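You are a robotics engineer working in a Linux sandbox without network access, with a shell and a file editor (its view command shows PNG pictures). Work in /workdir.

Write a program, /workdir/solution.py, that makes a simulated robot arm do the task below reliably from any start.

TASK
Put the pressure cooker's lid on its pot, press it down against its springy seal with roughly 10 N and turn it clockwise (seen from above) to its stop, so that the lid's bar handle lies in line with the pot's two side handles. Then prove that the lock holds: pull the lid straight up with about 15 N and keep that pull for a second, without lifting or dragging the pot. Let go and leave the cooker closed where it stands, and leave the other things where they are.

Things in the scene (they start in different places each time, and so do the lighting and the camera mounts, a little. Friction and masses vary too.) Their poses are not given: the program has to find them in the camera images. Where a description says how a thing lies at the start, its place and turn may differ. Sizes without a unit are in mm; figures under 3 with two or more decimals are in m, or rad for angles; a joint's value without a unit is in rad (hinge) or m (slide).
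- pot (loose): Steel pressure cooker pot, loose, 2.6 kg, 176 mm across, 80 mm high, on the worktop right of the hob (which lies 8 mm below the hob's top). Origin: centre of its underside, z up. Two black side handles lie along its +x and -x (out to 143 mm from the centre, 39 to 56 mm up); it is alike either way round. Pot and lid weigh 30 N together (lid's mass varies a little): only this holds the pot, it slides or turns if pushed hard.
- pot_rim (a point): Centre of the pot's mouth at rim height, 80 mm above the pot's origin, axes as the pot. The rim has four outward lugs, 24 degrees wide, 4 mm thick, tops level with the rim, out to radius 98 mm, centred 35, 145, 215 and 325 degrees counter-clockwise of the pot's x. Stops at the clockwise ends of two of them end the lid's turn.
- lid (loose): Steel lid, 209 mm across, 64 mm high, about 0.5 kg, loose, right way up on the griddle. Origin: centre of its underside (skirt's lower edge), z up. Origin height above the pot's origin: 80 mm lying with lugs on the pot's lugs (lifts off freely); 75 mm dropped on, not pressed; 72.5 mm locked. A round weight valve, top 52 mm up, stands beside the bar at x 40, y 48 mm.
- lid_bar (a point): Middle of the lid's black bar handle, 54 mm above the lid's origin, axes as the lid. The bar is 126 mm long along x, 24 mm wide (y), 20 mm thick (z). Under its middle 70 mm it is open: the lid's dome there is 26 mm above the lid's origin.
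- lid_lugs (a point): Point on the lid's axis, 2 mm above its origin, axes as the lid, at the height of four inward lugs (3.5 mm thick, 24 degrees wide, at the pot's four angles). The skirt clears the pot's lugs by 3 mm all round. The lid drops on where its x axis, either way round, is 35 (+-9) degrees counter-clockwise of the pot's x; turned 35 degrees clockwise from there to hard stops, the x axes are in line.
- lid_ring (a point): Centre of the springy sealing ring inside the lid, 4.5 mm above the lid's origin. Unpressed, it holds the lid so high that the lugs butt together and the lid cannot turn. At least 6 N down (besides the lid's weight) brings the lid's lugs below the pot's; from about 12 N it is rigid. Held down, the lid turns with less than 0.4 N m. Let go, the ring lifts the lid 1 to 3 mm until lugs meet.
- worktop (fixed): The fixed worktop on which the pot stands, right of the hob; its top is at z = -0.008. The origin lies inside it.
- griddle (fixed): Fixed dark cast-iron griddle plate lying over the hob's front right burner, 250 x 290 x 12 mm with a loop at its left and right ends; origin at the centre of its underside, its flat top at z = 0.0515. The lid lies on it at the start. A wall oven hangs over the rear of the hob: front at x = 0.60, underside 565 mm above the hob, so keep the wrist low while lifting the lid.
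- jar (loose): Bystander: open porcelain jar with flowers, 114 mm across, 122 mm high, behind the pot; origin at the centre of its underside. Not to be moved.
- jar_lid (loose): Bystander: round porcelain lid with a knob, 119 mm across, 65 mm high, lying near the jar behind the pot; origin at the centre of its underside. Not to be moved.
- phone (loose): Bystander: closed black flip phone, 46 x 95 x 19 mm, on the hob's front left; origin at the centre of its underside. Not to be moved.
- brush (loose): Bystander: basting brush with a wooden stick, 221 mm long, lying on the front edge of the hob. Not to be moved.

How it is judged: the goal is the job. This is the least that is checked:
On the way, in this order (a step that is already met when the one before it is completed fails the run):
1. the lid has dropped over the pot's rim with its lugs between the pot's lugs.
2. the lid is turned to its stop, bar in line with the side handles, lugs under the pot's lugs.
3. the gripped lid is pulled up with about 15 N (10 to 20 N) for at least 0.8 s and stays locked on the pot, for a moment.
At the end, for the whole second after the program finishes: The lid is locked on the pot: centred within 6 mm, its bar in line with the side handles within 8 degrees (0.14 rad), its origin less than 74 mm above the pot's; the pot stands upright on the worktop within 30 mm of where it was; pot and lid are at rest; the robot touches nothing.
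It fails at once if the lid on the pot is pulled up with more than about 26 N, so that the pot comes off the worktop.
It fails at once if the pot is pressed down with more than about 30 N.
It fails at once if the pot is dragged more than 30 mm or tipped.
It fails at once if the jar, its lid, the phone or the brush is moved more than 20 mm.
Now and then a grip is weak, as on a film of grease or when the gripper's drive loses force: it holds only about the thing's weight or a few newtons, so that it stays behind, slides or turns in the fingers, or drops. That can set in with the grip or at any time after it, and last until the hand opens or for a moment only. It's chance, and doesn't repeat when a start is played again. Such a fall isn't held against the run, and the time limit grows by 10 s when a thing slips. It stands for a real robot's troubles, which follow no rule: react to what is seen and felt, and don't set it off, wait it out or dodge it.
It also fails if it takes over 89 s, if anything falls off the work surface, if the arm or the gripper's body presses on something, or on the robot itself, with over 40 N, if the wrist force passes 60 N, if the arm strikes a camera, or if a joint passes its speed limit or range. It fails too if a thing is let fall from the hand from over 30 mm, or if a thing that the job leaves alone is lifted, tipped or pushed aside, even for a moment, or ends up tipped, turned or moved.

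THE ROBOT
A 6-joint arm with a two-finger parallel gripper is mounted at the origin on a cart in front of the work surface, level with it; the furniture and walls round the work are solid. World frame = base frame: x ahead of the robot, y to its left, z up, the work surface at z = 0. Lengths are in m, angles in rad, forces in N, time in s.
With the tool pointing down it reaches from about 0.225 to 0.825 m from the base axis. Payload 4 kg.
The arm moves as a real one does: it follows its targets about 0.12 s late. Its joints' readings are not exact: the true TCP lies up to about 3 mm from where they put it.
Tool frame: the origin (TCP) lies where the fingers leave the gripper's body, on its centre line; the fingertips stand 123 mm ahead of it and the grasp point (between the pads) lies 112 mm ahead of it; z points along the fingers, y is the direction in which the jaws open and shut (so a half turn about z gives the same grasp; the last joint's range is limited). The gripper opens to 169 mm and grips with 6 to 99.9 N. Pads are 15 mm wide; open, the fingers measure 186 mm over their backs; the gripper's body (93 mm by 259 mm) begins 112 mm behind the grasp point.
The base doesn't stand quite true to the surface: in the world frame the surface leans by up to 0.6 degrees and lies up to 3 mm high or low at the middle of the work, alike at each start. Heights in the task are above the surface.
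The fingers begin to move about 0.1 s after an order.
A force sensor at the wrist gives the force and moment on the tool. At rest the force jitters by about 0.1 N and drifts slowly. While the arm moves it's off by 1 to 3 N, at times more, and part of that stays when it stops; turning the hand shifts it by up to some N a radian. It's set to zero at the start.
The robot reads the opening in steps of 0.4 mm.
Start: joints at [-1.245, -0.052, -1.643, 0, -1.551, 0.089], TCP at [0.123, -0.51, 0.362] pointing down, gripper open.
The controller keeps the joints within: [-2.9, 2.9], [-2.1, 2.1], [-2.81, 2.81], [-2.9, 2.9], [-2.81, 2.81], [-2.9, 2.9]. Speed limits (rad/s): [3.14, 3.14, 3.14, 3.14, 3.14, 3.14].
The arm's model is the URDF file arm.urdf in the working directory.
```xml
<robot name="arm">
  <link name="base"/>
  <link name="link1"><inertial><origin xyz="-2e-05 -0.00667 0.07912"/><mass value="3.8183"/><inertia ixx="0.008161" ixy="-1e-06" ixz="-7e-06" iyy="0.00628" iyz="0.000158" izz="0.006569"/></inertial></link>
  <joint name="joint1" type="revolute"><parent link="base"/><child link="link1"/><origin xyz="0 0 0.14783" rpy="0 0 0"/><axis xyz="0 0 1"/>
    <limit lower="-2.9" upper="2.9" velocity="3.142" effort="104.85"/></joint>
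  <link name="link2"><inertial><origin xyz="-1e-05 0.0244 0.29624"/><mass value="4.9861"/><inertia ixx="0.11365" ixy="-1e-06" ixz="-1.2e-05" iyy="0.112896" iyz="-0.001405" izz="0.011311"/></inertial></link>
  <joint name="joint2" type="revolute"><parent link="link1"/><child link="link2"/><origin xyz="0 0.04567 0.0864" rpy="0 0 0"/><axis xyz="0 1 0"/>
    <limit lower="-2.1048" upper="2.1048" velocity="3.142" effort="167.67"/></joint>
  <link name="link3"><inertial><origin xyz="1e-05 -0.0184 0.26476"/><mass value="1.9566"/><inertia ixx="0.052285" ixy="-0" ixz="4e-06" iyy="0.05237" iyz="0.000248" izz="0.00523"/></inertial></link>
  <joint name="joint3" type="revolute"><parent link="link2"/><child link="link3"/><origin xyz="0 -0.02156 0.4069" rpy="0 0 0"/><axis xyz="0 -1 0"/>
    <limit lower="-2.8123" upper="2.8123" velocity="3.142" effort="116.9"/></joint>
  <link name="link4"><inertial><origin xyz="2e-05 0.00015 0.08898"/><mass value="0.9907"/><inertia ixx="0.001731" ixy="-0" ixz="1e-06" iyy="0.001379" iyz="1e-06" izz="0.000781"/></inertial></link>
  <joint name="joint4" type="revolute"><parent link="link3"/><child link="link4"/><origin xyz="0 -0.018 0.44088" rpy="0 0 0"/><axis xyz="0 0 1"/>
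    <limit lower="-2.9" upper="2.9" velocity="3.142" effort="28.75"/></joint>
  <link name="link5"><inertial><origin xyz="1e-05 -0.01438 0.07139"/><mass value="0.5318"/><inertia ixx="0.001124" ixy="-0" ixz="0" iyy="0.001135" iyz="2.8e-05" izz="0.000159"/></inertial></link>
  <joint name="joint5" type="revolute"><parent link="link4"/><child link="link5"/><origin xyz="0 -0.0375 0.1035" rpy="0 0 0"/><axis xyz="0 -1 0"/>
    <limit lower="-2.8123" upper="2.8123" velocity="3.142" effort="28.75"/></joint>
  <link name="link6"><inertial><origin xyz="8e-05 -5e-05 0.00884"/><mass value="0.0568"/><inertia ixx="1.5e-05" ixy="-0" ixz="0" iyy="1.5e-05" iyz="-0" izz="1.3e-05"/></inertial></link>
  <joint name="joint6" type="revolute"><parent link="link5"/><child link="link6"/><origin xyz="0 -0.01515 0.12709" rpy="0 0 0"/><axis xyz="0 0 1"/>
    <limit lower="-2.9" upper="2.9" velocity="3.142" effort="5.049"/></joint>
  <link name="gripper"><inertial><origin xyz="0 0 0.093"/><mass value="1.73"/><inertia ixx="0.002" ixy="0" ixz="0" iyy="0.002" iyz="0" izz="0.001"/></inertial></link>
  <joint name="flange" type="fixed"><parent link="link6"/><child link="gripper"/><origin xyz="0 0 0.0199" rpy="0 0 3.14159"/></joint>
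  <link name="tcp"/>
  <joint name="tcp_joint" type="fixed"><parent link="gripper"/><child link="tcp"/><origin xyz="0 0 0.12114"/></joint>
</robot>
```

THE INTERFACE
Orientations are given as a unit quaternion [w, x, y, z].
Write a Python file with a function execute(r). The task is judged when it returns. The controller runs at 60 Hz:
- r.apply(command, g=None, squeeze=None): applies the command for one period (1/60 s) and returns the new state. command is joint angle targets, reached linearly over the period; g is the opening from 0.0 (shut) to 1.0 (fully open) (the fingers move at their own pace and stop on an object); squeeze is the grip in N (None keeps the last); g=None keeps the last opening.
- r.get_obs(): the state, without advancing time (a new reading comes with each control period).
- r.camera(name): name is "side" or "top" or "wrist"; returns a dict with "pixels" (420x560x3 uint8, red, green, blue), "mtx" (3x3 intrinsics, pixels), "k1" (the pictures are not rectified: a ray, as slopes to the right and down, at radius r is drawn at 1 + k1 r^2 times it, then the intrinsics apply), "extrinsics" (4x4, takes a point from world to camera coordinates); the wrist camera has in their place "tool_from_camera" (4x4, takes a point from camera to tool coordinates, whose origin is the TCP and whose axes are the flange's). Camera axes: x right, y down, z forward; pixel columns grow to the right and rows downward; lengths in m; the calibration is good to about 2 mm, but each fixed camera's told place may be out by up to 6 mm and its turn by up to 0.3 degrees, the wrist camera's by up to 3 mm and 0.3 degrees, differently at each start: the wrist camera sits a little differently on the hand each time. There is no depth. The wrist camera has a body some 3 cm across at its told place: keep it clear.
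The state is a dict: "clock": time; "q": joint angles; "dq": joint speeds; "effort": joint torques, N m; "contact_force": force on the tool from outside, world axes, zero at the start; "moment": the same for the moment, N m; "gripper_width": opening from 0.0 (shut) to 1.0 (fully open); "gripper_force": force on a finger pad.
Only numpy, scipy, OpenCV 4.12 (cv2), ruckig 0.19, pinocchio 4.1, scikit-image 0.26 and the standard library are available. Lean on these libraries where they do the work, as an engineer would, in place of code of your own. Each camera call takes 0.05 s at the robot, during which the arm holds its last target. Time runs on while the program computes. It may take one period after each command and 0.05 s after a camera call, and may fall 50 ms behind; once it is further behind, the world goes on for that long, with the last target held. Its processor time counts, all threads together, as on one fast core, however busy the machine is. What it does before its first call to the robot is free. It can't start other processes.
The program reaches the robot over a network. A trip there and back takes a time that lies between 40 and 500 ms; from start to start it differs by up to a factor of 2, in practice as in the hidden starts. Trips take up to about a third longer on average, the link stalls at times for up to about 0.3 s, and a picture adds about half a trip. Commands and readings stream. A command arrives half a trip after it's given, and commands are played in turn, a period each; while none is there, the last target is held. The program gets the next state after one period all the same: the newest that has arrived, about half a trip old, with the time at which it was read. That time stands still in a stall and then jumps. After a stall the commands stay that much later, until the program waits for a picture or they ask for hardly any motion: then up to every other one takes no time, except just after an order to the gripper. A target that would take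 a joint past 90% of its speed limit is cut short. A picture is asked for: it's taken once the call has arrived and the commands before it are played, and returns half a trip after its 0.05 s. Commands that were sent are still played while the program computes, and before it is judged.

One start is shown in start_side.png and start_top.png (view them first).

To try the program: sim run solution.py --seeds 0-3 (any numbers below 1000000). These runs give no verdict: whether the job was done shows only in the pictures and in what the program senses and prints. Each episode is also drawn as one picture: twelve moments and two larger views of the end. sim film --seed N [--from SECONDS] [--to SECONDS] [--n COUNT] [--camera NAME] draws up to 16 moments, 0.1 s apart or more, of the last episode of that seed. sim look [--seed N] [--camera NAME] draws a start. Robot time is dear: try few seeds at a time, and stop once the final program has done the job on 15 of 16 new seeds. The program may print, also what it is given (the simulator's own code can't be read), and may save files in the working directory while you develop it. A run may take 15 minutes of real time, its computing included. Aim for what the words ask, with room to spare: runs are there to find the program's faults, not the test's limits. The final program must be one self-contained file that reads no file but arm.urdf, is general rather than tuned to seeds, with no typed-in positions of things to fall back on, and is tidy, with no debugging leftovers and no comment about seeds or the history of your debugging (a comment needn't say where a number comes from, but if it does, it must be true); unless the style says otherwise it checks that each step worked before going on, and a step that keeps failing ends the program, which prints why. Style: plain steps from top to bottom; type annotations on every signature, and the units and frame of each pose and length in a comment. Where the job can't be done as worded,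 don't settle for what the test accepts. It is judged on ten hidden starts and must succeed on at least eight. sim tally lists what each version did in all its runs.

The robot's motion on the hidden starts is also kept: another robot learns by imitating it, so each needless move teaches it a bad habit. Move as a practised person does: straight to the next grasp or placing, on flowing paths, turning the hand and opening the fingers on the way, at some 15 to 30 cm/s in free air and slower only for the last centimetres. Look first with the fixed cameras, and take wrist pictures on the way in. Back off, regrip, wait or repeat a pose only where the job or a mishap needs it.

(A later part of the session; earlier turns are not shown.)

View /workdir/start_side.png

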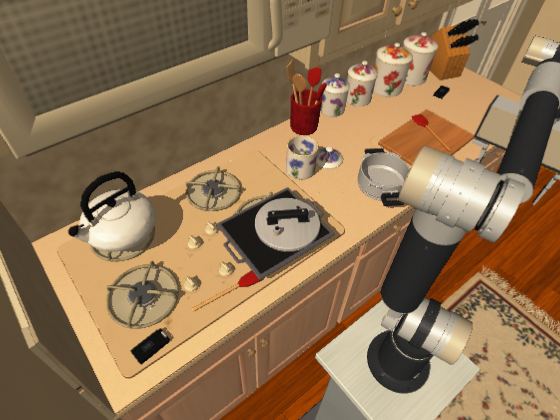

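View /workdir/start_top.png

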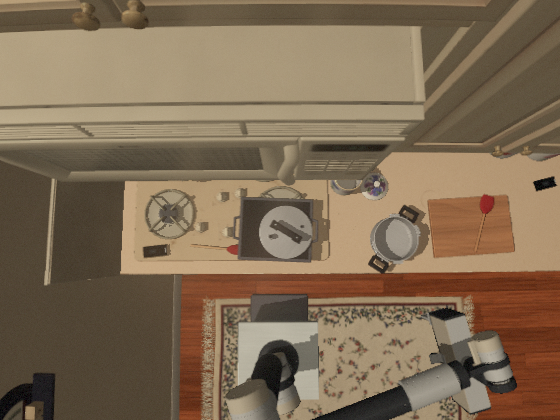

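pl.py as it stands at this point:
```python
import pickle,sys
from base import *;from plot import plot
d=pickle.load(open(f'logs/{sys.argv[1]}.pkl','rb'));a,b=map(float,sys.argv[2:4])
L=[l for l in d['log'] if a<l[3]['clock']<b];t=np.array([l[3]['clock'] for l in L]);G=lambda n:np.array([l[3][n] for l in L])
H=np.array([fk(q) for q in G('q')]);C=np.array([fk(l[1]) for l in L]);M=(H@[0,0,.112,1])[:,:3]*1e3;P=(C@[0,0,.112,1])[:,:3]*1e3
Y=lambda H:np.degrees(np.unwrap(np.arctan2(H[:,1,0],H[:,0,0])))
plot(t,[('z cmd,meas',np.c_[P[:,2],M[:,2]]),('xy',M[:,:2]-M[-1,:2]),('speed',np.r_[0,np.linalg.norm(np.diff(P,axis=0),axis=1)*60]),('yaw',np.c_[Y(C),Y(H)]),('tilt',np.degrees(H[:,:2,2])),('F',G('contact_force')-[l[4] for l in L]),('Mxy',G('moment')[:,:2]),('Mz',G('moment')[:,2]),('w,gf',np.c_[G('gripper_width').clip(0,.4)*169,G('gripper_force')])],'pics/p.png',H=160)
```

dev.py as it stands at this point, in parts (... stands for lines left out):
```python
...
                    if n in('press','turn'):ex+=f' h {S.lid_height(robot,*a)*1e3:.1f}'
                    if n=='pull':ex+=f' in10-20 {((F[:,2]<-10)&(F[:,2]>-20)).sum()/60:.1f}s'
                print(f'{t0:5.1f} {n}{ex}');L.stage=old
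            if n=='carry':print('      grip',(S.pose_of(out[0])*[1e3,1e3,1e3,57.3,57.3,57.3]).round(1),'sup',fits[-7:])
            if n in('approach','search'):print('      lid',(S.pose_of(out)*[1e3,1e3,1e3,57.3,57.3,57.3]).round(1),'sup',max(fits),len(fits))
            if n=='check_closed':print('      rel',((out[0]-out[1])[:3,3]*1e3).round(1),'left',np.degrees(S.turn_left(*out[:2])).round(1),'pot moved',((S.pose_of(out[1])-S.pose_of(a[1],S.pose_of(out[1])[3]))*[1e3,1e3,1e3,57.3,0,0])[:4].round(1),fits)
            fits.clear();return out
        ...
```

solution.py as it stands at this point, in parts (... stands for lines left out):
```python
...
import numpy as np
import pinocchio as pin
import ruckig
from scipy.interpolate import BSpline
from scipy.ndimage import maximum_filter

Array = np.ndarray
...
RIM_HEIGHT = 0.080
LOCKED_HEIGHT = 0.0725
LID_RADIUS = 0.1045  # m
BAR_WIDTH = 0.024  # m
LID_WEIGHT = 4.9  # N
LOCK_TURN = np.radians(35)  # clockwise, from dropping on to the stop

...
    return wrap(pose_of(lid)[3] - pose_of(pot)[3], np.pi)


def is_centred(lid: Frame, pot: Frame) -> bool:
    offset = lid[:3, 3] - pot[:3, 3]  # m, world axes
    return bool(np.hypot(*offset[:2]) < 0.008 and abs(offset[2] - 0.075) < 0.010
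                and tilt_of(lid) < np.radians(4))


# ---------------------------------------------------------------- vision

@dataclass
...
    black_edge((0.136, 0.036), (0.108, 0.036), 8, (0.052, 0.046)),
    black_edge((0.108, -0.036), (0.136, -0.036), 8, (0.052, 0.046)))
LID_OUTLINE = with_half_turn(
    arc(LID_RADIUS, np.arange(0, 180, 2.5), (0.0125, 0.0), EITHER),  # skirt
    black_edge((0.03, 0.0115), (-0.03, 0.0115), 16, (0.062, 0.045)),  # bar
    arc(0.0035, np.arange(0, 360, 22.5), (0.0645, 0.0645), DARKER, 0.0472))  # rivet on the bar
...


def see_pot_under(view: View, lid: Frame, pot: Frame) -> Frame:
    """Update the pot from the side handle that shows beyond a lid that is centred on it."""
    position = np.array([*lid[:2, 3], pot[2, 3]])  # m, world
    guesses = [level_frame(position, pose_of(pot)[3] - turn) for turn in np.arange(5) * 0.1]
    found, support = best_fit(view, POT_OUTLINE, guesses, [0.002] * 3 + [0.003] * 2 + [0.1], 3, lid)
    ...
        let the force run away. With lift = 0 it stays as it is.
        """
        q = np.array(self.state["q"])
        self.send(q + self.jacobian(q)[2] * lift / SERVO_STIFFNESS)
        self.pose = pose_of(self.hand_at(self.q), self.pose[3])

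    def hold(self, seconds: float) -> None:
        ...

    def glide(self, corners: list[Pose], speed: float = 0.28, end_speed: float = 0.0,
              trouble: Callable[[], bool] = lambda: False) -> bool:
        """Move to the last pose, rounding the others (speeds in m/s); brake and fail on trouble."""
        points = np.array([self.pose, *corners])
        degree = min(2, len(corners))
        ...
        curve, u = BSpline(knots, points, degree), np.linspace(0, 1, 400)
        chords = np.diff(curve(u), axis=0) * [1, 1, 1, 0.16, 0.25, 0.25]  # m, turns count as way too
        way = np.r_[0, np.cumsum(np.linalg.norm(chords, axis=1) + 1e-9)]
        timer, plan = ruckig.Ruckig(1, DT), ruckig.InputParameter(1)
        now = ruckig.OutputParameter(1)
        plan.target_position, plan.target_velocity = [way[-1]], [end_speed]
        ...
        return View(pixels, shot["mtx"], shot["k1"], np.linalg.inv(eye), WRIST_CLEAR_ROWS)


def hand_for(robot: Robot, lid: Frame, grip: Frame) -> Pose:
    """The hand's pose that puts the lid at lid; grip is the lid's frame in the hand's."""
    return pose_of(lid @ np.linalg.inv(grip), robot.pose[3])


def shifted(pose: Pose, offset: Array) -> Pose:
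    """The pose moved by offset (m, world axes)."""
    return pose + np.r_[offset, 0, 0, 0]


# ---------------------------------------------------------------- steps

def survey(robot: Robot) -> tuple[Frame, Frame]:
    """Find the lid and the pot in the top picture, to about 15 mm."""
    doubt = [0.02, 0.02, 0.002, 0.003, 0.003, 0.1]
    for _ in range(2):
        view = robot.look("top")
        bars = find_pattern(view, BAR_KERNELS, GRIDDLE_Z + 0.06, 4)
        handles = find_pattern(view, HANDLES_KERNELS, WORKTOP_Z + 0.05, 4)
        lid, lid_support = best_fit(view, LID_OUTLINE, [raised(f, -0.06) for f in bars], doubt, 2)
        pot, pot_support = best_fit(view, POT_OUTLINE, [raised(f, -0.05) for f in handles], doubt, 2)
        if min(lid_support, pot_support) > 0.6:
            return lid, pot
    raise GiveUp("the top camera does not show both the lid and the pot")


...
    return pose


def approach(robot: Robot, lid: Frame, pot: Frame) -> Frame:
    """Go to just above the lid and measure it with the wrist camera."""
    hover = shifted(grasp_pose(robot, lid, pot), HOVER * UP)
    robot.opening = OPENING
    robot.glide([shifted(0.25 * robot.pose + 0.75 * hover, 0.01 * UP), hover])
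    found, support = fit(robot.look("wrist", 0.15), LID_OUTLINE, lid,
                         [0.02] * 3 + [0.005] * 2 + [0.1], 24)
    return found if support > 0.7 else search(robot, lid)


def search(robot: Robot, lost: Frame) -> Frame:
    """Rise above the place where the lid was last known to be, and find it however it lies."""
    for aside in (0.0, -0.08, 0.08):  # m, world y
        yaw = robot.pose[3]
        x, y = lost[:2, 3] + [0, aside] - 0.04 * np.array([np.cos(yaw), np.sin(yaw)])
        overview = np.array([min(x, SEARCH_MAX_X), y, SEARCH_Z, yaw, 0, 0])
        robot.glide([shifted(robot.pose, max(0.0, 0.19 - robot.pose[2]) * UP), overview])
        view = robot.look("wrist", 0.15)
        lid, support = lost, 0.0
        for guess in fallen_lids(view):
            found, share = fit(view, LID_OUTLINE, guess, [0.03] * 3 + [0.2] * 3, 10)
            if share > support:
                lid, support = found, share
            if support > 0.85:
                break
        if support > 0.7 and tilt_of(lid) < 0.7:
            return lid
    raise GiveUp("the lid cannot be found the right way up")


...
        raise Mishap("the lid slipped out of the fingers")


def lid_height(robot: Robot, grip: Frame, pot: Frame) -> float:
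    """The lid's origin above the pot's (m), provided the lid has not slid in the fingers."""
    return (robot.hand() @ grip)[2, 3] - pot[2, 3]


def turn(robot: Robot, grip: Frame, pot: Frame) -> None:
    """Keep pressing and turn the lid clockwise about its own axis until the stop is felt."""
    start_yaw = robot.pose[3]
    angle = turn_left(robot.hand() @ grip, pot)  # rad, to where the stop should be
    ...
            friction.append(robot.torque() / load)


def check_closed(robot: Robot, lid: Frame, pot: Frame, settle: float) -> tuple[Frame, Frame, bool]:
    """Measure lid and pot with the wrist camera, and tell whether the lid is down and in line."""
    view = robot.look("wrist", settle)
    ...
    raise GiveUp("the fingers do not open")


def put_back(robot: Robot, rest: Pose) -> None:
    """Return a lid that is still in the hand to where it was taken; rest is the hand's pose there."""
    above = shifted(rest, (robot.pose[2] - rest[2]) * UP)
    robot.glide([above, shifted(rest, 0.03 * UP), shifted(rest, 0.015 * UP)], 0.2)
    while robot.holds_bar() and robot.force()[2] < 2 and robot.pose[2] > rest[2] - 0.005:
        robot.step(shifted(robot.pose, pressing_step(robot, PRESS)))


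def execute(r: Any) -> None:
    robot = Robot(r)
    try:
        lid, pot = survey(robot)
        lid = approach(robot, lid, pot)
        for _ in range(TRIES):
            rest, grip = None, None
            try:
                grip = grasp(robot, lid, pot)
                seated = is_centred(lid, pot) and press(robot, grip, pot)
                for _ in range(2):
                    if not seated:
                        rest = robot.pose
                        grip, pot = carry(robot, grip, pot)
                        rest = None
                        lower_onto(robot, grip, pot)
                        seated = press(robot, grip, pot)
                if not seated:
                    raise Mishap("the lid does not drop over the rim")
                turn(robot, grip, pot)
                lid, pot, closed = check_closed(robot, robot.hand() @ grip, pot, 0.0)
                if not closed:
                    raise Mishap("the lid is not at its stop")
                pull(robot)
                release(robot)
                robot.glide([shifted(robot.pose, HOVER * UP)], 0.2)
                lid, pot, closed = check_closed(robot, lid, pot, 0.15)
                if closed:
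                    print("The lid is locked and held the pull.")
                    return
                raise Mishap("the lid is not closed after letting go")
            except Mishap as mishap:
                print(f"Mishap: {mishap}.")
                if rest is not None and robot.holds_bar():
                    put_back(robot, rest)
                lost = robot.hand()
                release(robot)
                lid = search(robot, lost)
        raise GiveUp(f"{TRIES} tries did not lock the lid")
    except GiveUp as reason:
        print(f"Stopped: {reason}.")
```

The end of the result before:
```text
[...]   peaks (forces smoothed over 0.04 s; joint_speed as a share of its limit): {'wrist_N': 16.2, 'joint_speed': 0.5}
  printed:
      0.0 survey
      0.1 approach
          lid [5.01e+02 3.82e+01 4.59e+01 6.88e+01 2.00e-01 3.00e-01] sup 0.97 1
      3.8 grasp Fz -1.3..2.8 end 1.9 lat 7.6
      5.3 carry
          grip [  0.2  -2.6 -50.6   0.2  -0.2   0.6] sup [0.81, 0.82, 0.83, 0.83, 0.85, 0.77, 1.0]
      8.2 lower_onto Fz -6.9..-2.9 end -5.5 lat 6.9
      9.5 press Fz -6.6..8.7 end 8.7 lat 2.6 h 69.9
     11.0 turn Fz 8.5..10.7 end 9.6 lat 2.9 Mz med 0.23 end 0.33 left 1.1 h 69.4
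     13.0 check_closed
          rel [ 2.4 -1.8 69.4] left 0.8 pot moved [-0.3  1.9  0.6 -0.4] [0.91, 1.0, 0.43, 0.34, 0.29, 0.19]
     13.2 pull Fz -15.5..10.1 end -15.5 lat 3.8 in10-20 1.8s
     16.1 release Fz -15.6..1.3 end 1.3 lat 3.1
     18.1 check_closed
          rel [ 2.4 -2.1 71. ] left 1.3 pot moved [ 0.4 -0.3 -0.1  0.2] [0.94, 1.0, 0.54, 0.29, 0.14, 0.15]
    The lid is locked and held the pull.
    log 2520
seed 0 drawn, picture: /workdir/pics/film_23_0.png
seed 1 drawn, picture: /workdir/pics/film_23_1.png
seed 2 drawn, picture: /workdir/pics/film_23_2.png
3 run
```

```bash
cd /workdir; python3 pl.py 4648 9.6 19.2; cp pics/p.png pics/p0.png; python3 pl.py 4648 0 11
```

View /workdir/pics/p0.png

View /workdir/pics/p.png

View /workdir/pics/film_23_2.png

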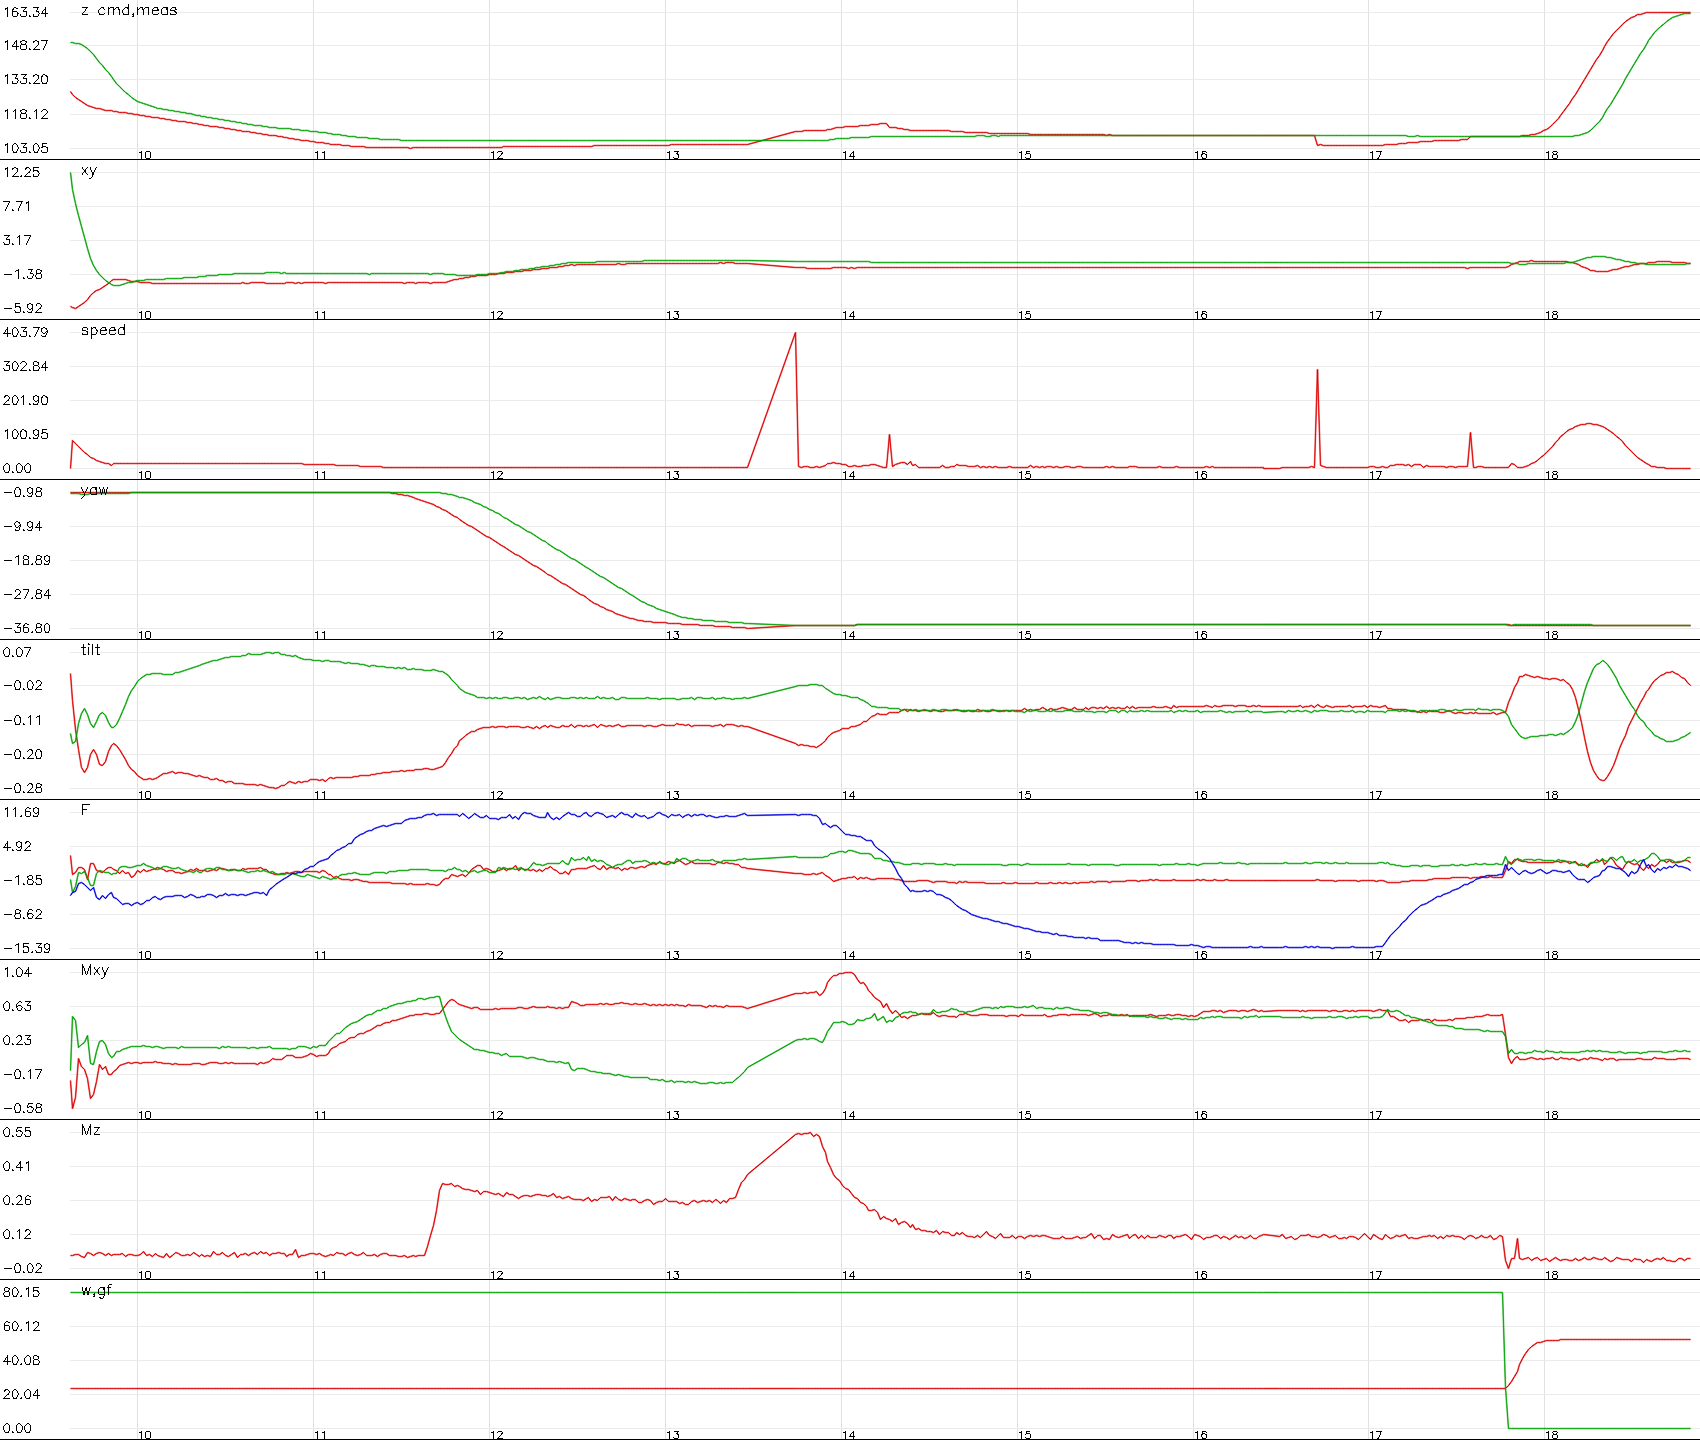

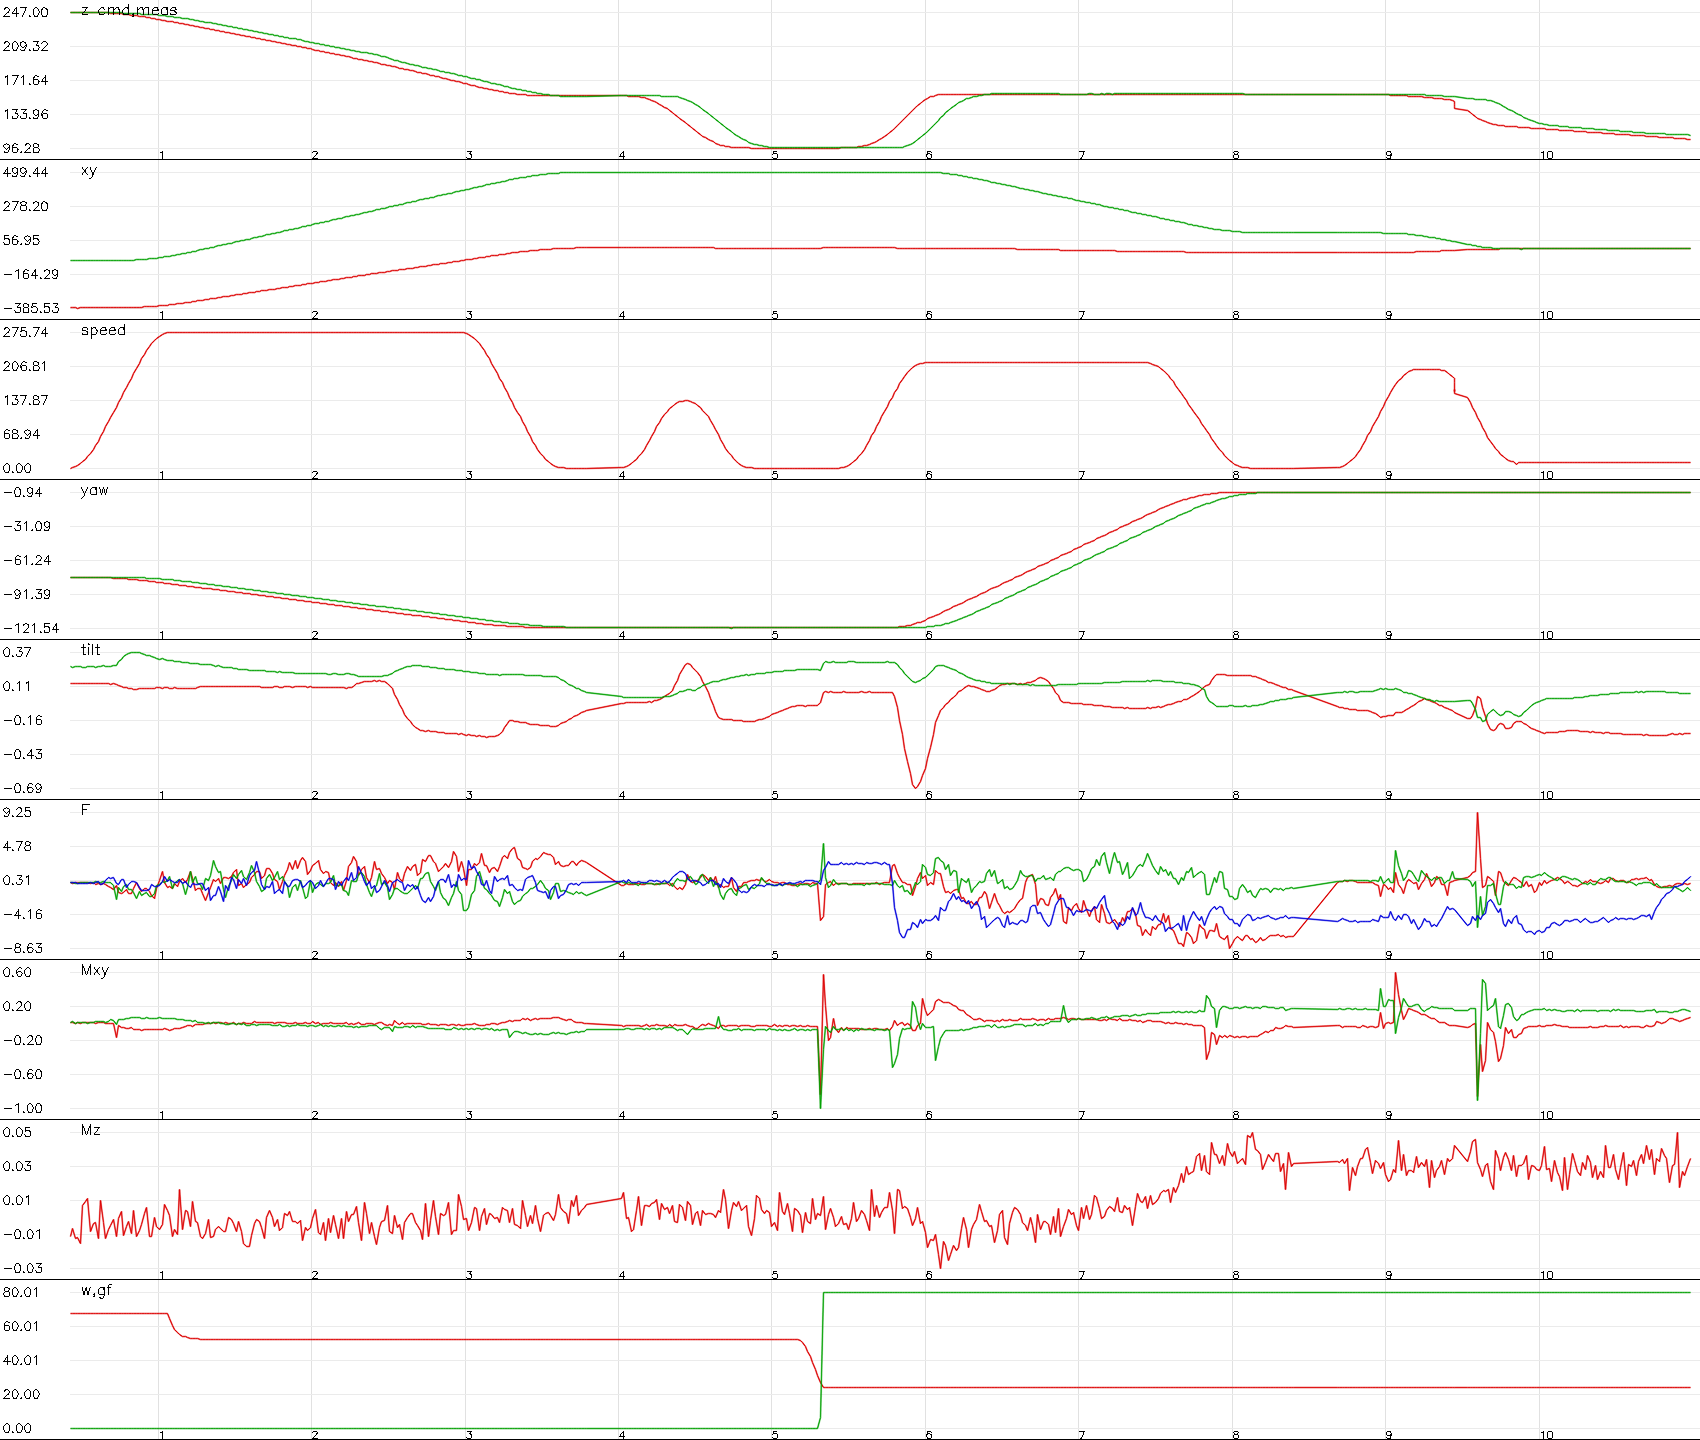

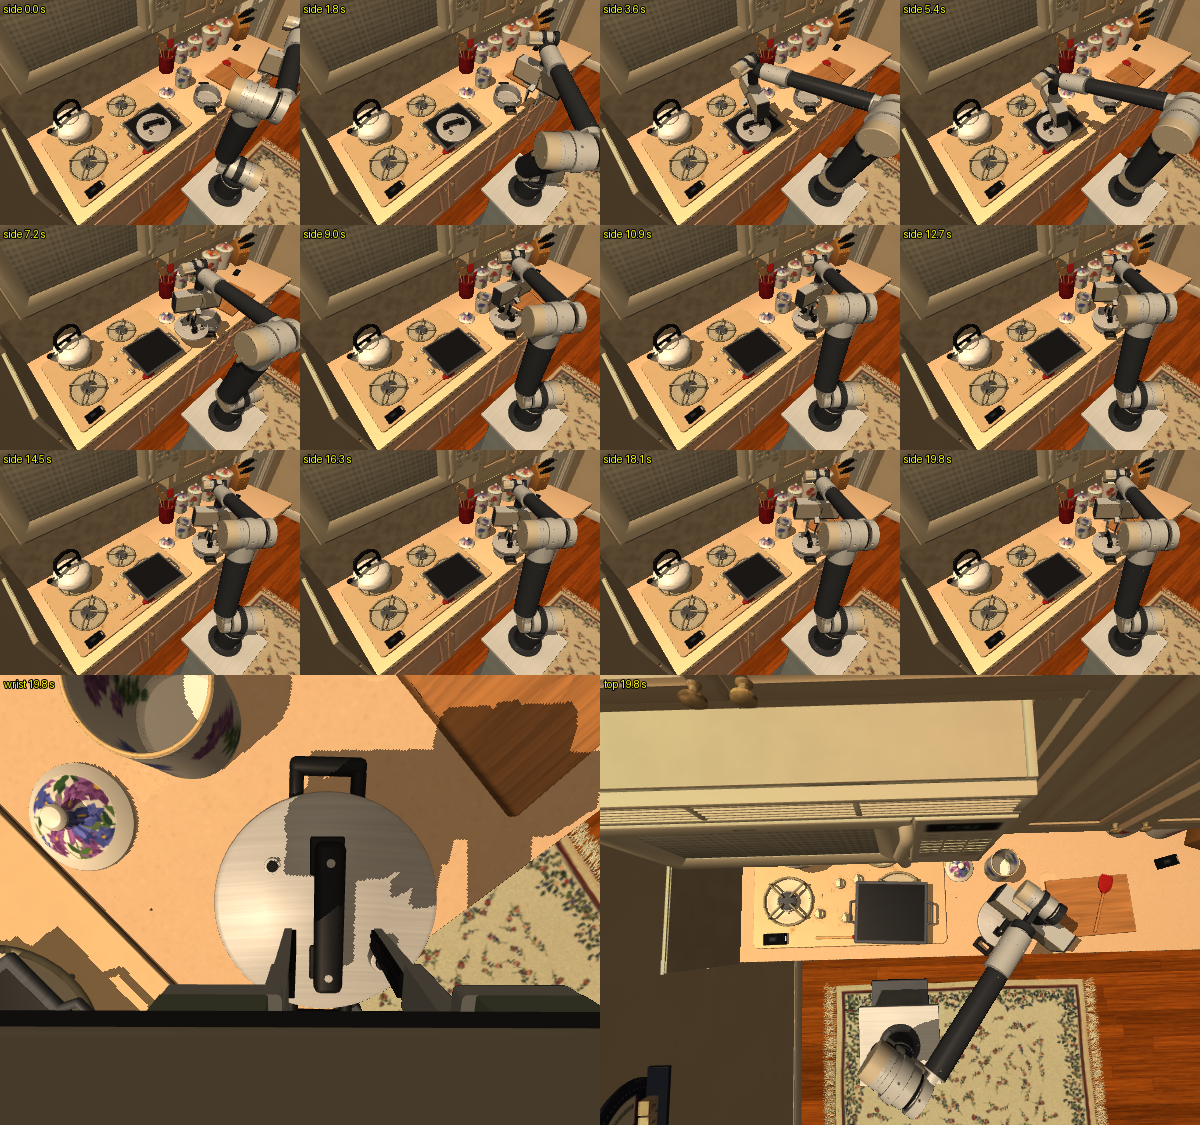

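```bash
cd /workdir; cat > ed.py <<'E'
s=open('solution.py').read()
def rep(a,b):
    global s
    assert s.count(a)==1,a
    s=s.replace(a,b)
def between(a,b,new):
    global s
    i=s.index(a);j=s.index(b,i) if b else len(s)
    s=s[:i]+new+s[j:]
rep("import BSpline","import BPoly")
rep("import maximum_filter","import gaussian_filter1d, maximum_filter")
between("def is_centred","# ---------------------------------------------------------------- vision",'''def shifted(pose: Pose, offset: Array) -> Pose:
    """The pose moved by offset (m, world axes)."""
    return pose + np.r_[offset, 0, 0, 0]


def lies_on(lid: Frame, pot: Frame) -> bool:
    """Whether the lid lies flat on the pot, turned so that it may be over the rim."""
    offset = lid[:3, 3] - pot[:3, 3]  # m, world axes
    return bool(np.hypot(*offset[:2]) < 0.015 and abs(offset[2] - LOCKED_HEIGHT) < 0.012
                and tilt_of(lid) < np.radians(4) and -10 < np.degrees(turn_left(lid, pot)) < 47)


def is_closed(lid: Frame, pot: Frame, slack: float) -> bool:
    """Whether the lid is down over the rim, with its bar within slack (rad) of the handles' line."""
    return (lies_on(lid, pot) and lid[2, 3] - pot[2, 3] < RIM_HEIGHT - 0.004
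            and abs(turn_left(lid, pot)) < slack)


''')
rep('''        start, ends = (np.linalg.inv(cover) @ frame)[:3] @ np.r_[eye, 1], \\
            np.c_[points, np.ones(len(points))] @ (np.linalg.inv(cover) @ frame)[:3].T
        crossing = start + (ends - start) * ((start[2] - 0.0125) / (start[2] - ends[:, 2:]))
''','''        to_cover = np.linalg.inv(raised(cover, SKIRT_TOP)) @ frame
        start, ends = (p @ to_cover[:3, :3].T + to_cover[:3, 3] for p in (eye, points))
        crossing = start + (ends - start) * start[2] / (start[2] - ends[:, 2:])
''')
rep("(0.0125, 0.0), EITHER","(SKIRT_TOP, 0.0), EITHER")
rep("BAR_WIDTH = 0.024  # m\n","SKIRT_TOP = 0.0125  # m above the lid's origin\nBAR_WIDTH = 0.024  # m\n")
rep('''        self.send(q + self.jacobian(q)[2] * lift / SERVO_STIFFNESS)
''','''        target = q + self.jacobian(q)[2] * lift / SERVO_STIFFNESS
        self.send(self.q + 0.25 * (target - self.q))
''')
between('        """Move to the last pose','        timer, plan','''        """Move to the last pose on a Bezier curve (speeds in m/s); brake and fail on trouble."""
        curve = BPoly(np.array([self.pose, *corners])[:, None], [0, 1])
        u = np.linspace(0, 1, 400)
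        # Turns of the hand and bends of the path count as way (m) too, which slows them down.
        chords = np.diff(curve(u), axis=0) * [1, 1, 1, 0.16, 0.25, 0.25]
        lengths = np.linalg.norm(chords, axis=1) + 1e-9
        bends = np.linalg.norm(np.gradient(chords / lengths[:, None], axis=0), axis=1)
        way = np.r_[0, np.cumsum(np.hypot(lengths, 0.025 * gaussian_filter1d(bends, 20)))]
''')
between("def hand_for","# ---------------------------------------------------------------- steps","")
rep("    robot.glide([shifted(0.25 * robot.pose + 0.75 * hover, 0.01 * UP), hover])\n","    robot.glide([hover])\n")
between("def carry","def lid_height",'''def put_back(robot: Robot, rest: Pose) -> None:
    """Return the held lid to where it was taken; rest is the hand's pose there."""
    above = shifted(rest, (robot.pose[2] - rest[2]) * UP)
    robot.glide([above, above, shifted(rest, 0.02 * UP)], 0.2)
    while robot.holds_bar() and robot.force()[2] < 2 and robot.pose[2] > rest[2] - 0.005:
        robot.step(shifted(robot.pose, pressing_step(robot, PRESS)))


def carry(robot: Robot, grip: Frame, pot: Frame) -> tuple[Frame, Frame]:
    """Bring the lid to beside the pot and measure grip and pot in one wrist picture.

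    The camera's own error is then the same for both and drops out of the placing.
    """
    rest, goal = robot.pose, np.zeros(6)
    goal[:3] = pot[:3, 3] + [*LOOK_OFFSET, CARRY_HEIGHT + GRASP_DEPTH]
    goal[3] = min(drop_yaws(robot, pot), key=lambda yaw: abs(yaw - rest[3]))
    top = np.array([*rest[:2], max(goal[2], rest[2] + 0.03), rest[3], 0, 0])
    corners = [top, top, 0.75 * top + 0.25 * goal, goal]
    if not robot.glide(corners, trouble=lambda: not robot.holds_bar()):
        raise Mishap("the lid slipped out of the fingers")
    view = robot.look("wrist", 0.3)
    robot.tare(LID_WEIGHT)
    if not robot.holds_bar():
        raise Mishap("the lid slipped out of the fingers")
    slips = [frame_of(np.array([0, 0, -drop, 0, 0, pitch]))
             for drop in (0.0, 0.01) for pitch in (0.0, -0.15, 0.15)]
    lid, lid_support = best_fit(view, LID_OUTLINE, [robot.hand() @ slip @ grip for slip in slips],
                                [0.01, 0.01, 0.01, 0.003, 0.1, 0.01], 8)
    pot, pot_support = fit(view, POT_OUTLINE, pot, [0.02, 0.02, 0.008, 0.003, 0.003, 0.05], 24, lid)
    if min(lid_support, pot_support) < 0.6:
        put_back(robot, rest)
        raise Mishap("the wrist camera does not show both the held lid and the pot")
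    return np.linalg.inv(robot.hand()) @ lid, pot


def lower_onto(robot: Robot, grip: Frame, pot: Frame) -> None:
    """Bring the lid, level and with its lugs over the gaps, to just above the rim."""
    yaw = robot.pose[3] + wrap(pose_of(pot)[3] + LOCK_TURN - robot.pose[3], np.pi)
    lid = level_frame(pot[:3, 3] + (RIM_HEIGHT + 0.004) * UP, yaw)
    low = pose_of(lid @ np.linalg.inv(grip), yaw)
    corners = [shifted(low, 0.032 * UP), shifted(low, 0.022 * UP), low]
    robot.glide(corners, 0.2, 0.012, lambda: not robot.holds_bar() or robot.force()[2] > 5)
    if not robot.holds_bar():
        raise Mishap("the lid slipped out of the fingers")


''')
between("def turn(","    \"\"\"Keep pressing",'''def seat(robot: Robot, grip: Frame, pot: Frame) -> tuple[Frame, Frame]:
    """Get the held lid over the rim and pressed down; gives the grip and the pot as last seen."""
    if lies_on(robot.hand() @ grip, pot) and press(robot, grip, pot):
        return grip, pot
    for _ in range(2):
        grip, pot = carry(robot, grip, pot)
        lower_onto(robot, grip, pot)
        if press(robot, grip, pot):
            return grip, pot
    raise Mishap("the lid does not drop over the rim")


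def turn(robot: Robot, grip: Frame, pot: Frame) -> None:
''')
between("def check_closed","def pull",'''def check_closed(robot: Robot, lid: Frame, pot: Frame, settle: float) -> tuple[Frame, Frame]:
    """See with the wrist camera that the lid is down and in line; gives lid and pot as seen."""
    view = robot.look("wrist", settle)
    lid, support = fit(view, LID_OUTLINE, lid, [0.01] * 5 + [0.1], 10)
    pot = see_pot_under(view, lid, pot)
    if support < 0.6 or not is_closed(lid, pot, np.radians(3.5)):
        raise Mishap("the lid is not seen closed at its stop")
    return lid, pot


''')
i=s.rindex("def put_back")
s=s[:i]+'''def recover(robot: Robot, pot: Frame) -> tuple[Frame, Frame]:
    """Let go after a mishap and see afresh how lid and pot lie."""
    last_held, still_held = raised(robot.hand(), -GRASP_DEPTH), robot.holds_bar()
    release(robot)
    if still_held:
        return approach(robot, last_held, pot)
    return search(robot, last_held, pot)


def execute(r: Any) -> None:
    robot = Robot(r)
    try:
        lid, pot = survey(robot)
        lid, pot = approach(robot, lid, pot)
        for tries_left in reversed(range(TRIES)):
            try:
                grip = grasp(robot, lid, pot)
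                if not is_closed(lid, pot, np.radians(2)):
                    grip, pot = seat(robot, grip, pot)
                    turn(robot, grip, pot)
                    lid, pot = check_closed(robot, robot.hand() @ grip, pot, 0.0)
                pull(robot)
                release(robot)
                robot.glide([shifted(robot.pose, HOVER * robot.hand()[:3, 2])], 0.2)
                check_closed(robot, lid, pot, 0.15)
                print("The lid is locked and held the pull.")
                return
            except Mishap as mishap:
                print(f"Mishap: {mishap}.")
                lid, pot = recover(robot, pot)
        raise GiveUp(f"{TRIES} tries did not lock the lid")
    except GiveUp as reason:
        print(f"Stopped: {reason}.")
'''
rep("for tries_left in reversed(range(TRIES))","for _ in range(TRIES)")
rep('''def approach(robot: Robot, lid: Frame, pot: Frame) -> Frame:
    """Go to just above the lid and measure it with the wrist camera."""''','''def approach(robot: Robot, lid: Frame, pot: Frame) -> tuple[Frame, Frame]:
    """Go to just above the lid and measure it with the wrist camera; gives lid and pot."""''')
rep('''    found, support = fit(robot.look("wrist", 0.15), LID_OUTLINE, lid,
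                         [0.02] * 3 + [0.005] * 2 + [0.1], 24)
    return found if support > 0.7 else search(robot, lid)
''','''    view = robot.look("wrist", 0.15)
    guesses = [raised(lid, height) for height in (0.0, -0.01, 0.01)]
    found, support = best_fit(view, LID_OUTLINE, guesses, [0.02] * 5 + [0.1], 24)
    if support < 0.75:
        return search(robot, lid, pot)
    return found, see_pot_under(view, found, pot)
''')
rep("def search(robot: Robot, lost: Frame) -> Frame:","def search(robot: Robot, lost: Frame, pot: Frame) -> tuple[Frame, Frame]:")
rep("tilt_of(lid) < 0.7:\n            return lid\n","tilt_of(lid) < 0.7:\n            return lid, see_pot_under(view, lid, pot)\n")
rep("        robot.glide([shifted(robot.pose, max(0.0, 0.19 - robot.pose[2]) * UP), overview])\n","        clear = shifted(robot.pose, max(0.0, SEARCH_Z - 0.02 - robot.pose[2]) * UP)\n        robot.glide([clear, clear, overview])\n")
rep('''shows beyond a lid that is centred on it."""
''','''shows beyond the lid, if that lies on it."""
    if not lies_on(lid, pot):
        return pot
''')
open('solution.py','w').write(s)
s=open('dev.py').read()
rep("S.pose_of(out)*","S.pose_of(out[0])*")
rep("'sup',max(fits),len(fits))","'sup',max(fits,default=0),len(fits))")
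open('dev.py','w').write(s)
E
python3 ed.py
cat > mk.py <<'E'
import sys
name,stage,t,kind=sys.argv[1:5]
src=open('dev.py').read()+f'''
def FAULT(s,q,g,sq):
    now=s.robot.state['clock']
    if 'on' not in s.st and s.stage=='{stage}' and now>s.t0+{t}: s.st['on']=now;print('   INJECT {kind} at',round(now,2))
    if 'on' in s.st and 'off' not in s.st:
        if g>0: s.st['off']=1
        elif '{kind}'=='drop':
            if now<s.st['on']+.3: return .17,sq
        elif '{kind}'=='weak': return g,6
    return g,sq
'''
open(name+'.py','w').write(src)
E
python3 mk.py f1 carry 0.15 drop; python3 mk.py f2 carry 1.3 drop; python3 mk.py f3 pull 0.5 weak;python3 mk.py f4 turn 0.3 weak
sim run f1.py --seeds 4 & sim run f2.py --seeds 5 & sim run f3.py --seeds 6 & sim run f4.py --seeds 7; wait
```

```text
seed 4: ran (24.14 s, 0.53 s of it while the program computed)
  peaks (forces smoothed over 0.04 s; joint_speed as a share of its limit): {'wrist_N': 15.79, 'joint_speed': 0.45}
  printed:
      0.0 survey
      0.1 approach
          lid [ 5.242e+02  9.200e+00  4.370e+01 -7.840e+01  5.000e-01  2.000e-01] sup 0.95 3
      3.7 grasp Fz -2.2..2.2 end 1.2 lat 5.9
       INJECT drop at 5.52
      5.3 carry
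    Mishap: the lid slipped out of the fingers.
      6.2 release Fz -1.7..1.6 end -0.9 lat 7.5
      6.7 search
          lid [521.3   9.   43.4 -78.4   0.6   0. ] sup 0.98 1
      8.1 grasp Fz -3.3..3.4 end 1.9 lat 6.5
     10.0 carry
          grip [  0.9  -1.7 -49.6   0.1  -0.1  -0.6] sup [0.87, 0.86, 0.88, 0.86, 0.86, 0.78, 1.0]
     12.8 lower_onto Fz -6.0..-3.3 end -5.1 lat 4.2
     14.1 press Fz -5.4..8.7 end 8.6 lat 1.5 h 71.2
     15.6 turn Fz 8.9..11.1 end 10.1 lat 2.5 Mz med 0.22 end 0.33 left 1.1 h 70.5
     17.4 check_closed
          rel [ 1.8  0.4 69.1] left 1.5 pot moved [-0.5  0.8  1.2 -0.9] [0.88, 1.0, 1.0, 0.24, 0.14, 0.14]
     17.6 pull Fz -15.4..11.1 end -15.2 lat 4.3 in10-20 1.8s
     20.5 release Fz -15.3..1.6 end 1.0 lat 4.2
     22.4 check_closed
          rel [ 1.7  0.4 70.6] left 1.7 pot moved [0.6 0.1 0.4 0.1] [0.95, 1.0, 0.31, 0.17, 0.07, 0.1]
    The lid is locked and held the pull.
    log 6558
seed 6: ran (24.53 s, 0.51 s of it while the program computed)
  peaks (forces smoothed over 0.04 s; joint_speed as a share of its limit): {'wrist_N': 15.38, 'joint_speed': 0.45}
  printed:
      0.0 survey
      0.1 approach
          lid [ 5.21e+02 -1.93e+01  4.81e+01 -4.13e+01  5.00e-01  3.00e-01] sup 0.98 3
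      3.7 grasp Fz -2.4..5.8 end 0.3 lat 8.4
      5.2 carry
          grip [ -1.1  -2.5 -50.2  -0.1  -0.    0.4] sup [0.86, 0.81, 0.86, 0.86, 0.81, 0.86, 1.0]
      7.5 lower_onto Fz -7.0..-3.4 end -4.9 lat 4.3
      8.8 press Fz -5.9..8.7 end 8.6 lat 2.4 h 70.9
     10.3 turn Fz 8.8..11.3 end 10.2 lat 2.7 Mz med 0.14 end 0.25 left 1.0 h 70.1
     12.3 check_closed
          rel [ 1.   0.1 68.8] left 1.3 pot moved [-1.2  0.2  1.  -0.5] [0.88, 1.0, 0.34, 0.17, 0.17, 0.17]
       INJECT weak at 12.96
     12.4 pull Fz -5.5..10.7 end -4.8 lat 4.2 in10-20 0.0s
    Mishap: the hand rose under the pull: the grip slid or the lid is not locked.
     14.2 release Fz -5.1..0.1 end 0.1 lat 2.8
     15.4 approach
          lid [ 4.964e+02 -3.649e+02  5.830e+01 -1.900e+01  3.000e-01  4.000e-01] sup 1.0 8
     16.6 grasp Fz -2.6..1.6 end -0.2 lat 7.5
     18.1 pull Fz -15.3..0.0 end -15.3 lat 0.9 in10-20 1.7s
     20.9 release Fz -15.4..0.7 end 0.6 lat 1.7
     22.8 check_closed
          rel [ 0.6 -1.3 69.2] left 0.7 pot moved [-0.4 -1.2  0.4  0.6] [0.94, 1.0, 0.59, 0.23, 0.14, 0.18]
    The lid is locked and held the pull.
    log 6898
seed 7: ran (25.57 s, 0.74 s of it while the program computed)
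  peaks (forces smoothed over 0.04 s; joint_speed as a share of its limit): {'wrist_N': 14.38, 'joint_speed': 0.5}
  printed:
      0.0 survey
      0.2 approach
          lid [ 5.172e+02  2.370e+01  4.680e+01 -9.400e+01  7.000e-01  3.000e-01] sup 0.97 3
      3.9 grasp Fz -1.3..2.0 end 0.7 lat 4.1
      5.4 carry
          grip [  1.1  -0.7 -50.2  -0.2  -0.1  -0.6] sup [0.88, 0.88, 0.82, 0.88, 0.88, 0.54, 1.0]
      8.3 lower_onto Fz -7.4..-4.0 end -4.6 lat 4.9
      9.6 press Fz -6.0..8.8 end 8.8 lat 1.9 h 70.7
       INJECT weak at 11.62
     11.2 turn Fz 3.7..10.7 end 5.9 lat 2.1 Mz med 0.13 end 0.18 left 15.7 h 63.9
    Mishap: the bar slid or twisted in the fingers while turning.
     13.1 release Fz -1.2..6.2 end -0.9 lat 3.1
     13.5 search
          lid [ 492.4 -400.9   56.4  -20.3    0.5    0.5] sup 0.91 25
     15.1 grasp Fz -4.0..1.6 end -0.4 lat 4.4
     17.1 press Fz -0.1..8.8 end 8.8 lat 1.6 h 69.1
     17.8 turn Fz 8.8..10.9 end 10.2 lat 2.0 Mz med 0.27 end 0.35 left 1.1 h 68.4
     18.7 check_closed
          rel [ 2.3 -0.4 68.7] left 1.2 pot moved [ 0.2  0.2  1.1 -0.7] [0.9, 1.0, 0.25, 0.14, 0.14, 0.1]
     18.9 pull Fz -15.5..10.4 end -15.5 lat 1.1 in10-20 1.7s
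     21.8 release Fz -15.5..-0.6 end -0.9 lat 1.9
     23.8 check_closed
          rel [ 2.3 -0.7 70.5] left 1.6 pot moved [0.4 0.2 0.4 0.1] [0.93, 1.0, 0.38, 0.14, 0.07, 0.11]
    The lid is locked and held the pull.
    log 5030
seed 4 drawn, picture: /workdir/pics/film_25_4.png
1 run
seed 6 drawn, picture: /workdir/pics/film_24_6.png
1 run
seed 7 drawn, picture: /workdir/pics/film_27_7.png
1 run
seed 5: ran (33.13 s, 0.84 s of it while the program computed)
  peaks (forces smoothed over 0.04 s; joint_speed as a share of its limit): {'wrist_N': 15.05, 'joint_speed': 0.46}
  printed:
      0.0 survey
      0.1 approach
          lid [ 4.89e+02  1.92e+01  4.51e+01 -3.28e+01  3.00e-01  3.00e-01] sup 0.95 3
      3.8 grasp Fz -1.5..3.5 end 2.3 lat 7.8
       INJECT drop at 6.59
      5.3 carry
    Mishap: the lid slipped out of the fingers.
      7.1 release Fz -0.3..1.2 end 0.6 lat 5.1
      7.4 search
          lid [ 446.3 -189.3   54.9   11.9   -5.6   -0.6] sup 0.92 18
      8.7 grasp Fz -1.3..2.5 end 0.4 lat 7.4
     10.8 carry
          grip [ -2.3  -2.3 -48.7  -0.3  -0.1  -0.1] sup [0.88, 0.33, 0.66, 0.78, 0.37, 0.74, 0.93]
     12.4 lower_onto Fz -7.1..-3.0 end -5.8 lat 3.9
     13.7 press Fz -5.7..6.7 end 6.7 lat 1.9 h 62.5
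    Mishap: the fingers slid on the bar while pressing.
     16.7 release Fz 7.0..9.1 end 9.1 lat 5.7
     17.0 approach
          lid [ 4.718e+02 -3.435e+02  5.890e+01  2.700e+01  2.000e-01 -3.000e-01] sup 0.95 8
     18.2 grasp Fz -1.6..1.6 end 0.5 lat 8.7
     19.7 press Fz 0.6..8.8 end 8.8 lat 1.3 h 64.7
     20.4 turn Fz 3.3..9.2 end 6.4 lat 1.1 Mz med 0.17 end 0.26 left 32.7 h 61.5
    Mishap: the bar slid or twisted in the fingers while turning.
     20.9 release Fz -0.0..8.0 end 1.8 lat 1.9
     21.2 approach
          lid [ 4.735e+02 -3.448e+02  5.910e+01  2.170e+01  2.000e-01 -2.000e-01] sup 0.91 8
     22.4 grasp Fz -2.5..1.2 end -0.1 lat 7.7
     23.8 press Fz -0.0..8.6 end 8.6 lat 2.1 h 65.8
     24.6 turn Fz 8.7..11.1 end 9.7 lat 2.4 Mz med 0.33 end 0.46 left 1.0 h 65.3
     26.2 check_closed
          rel [ 2.6  0.1 65.6] left 0.5 pot moved [-1.4 -2.9 -1.   0.1] [0.79, 1.0, 0.32, 0.28, 0.14, 0.3]
     26.4 pull Fz -15.4..10.0 end -15.3 lat 4.3 in10-20 1.7s
     29.4 release Fz -15.5..0.1 end 0.1 lat 3.7
     31.4 check_closed
          rel [ 1.8 -0.6 67.8] left 0.4 pot moved [ 0.8 -0.1 -0.5  0.4] [0.9, 1.0, 0.39, 0.24, 0.14, 0.17]
    The lid is locked and held the pull.
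    log 9861
seed 5 drawn, picture: /workdir/pics/film_26_5.png
1 run
```

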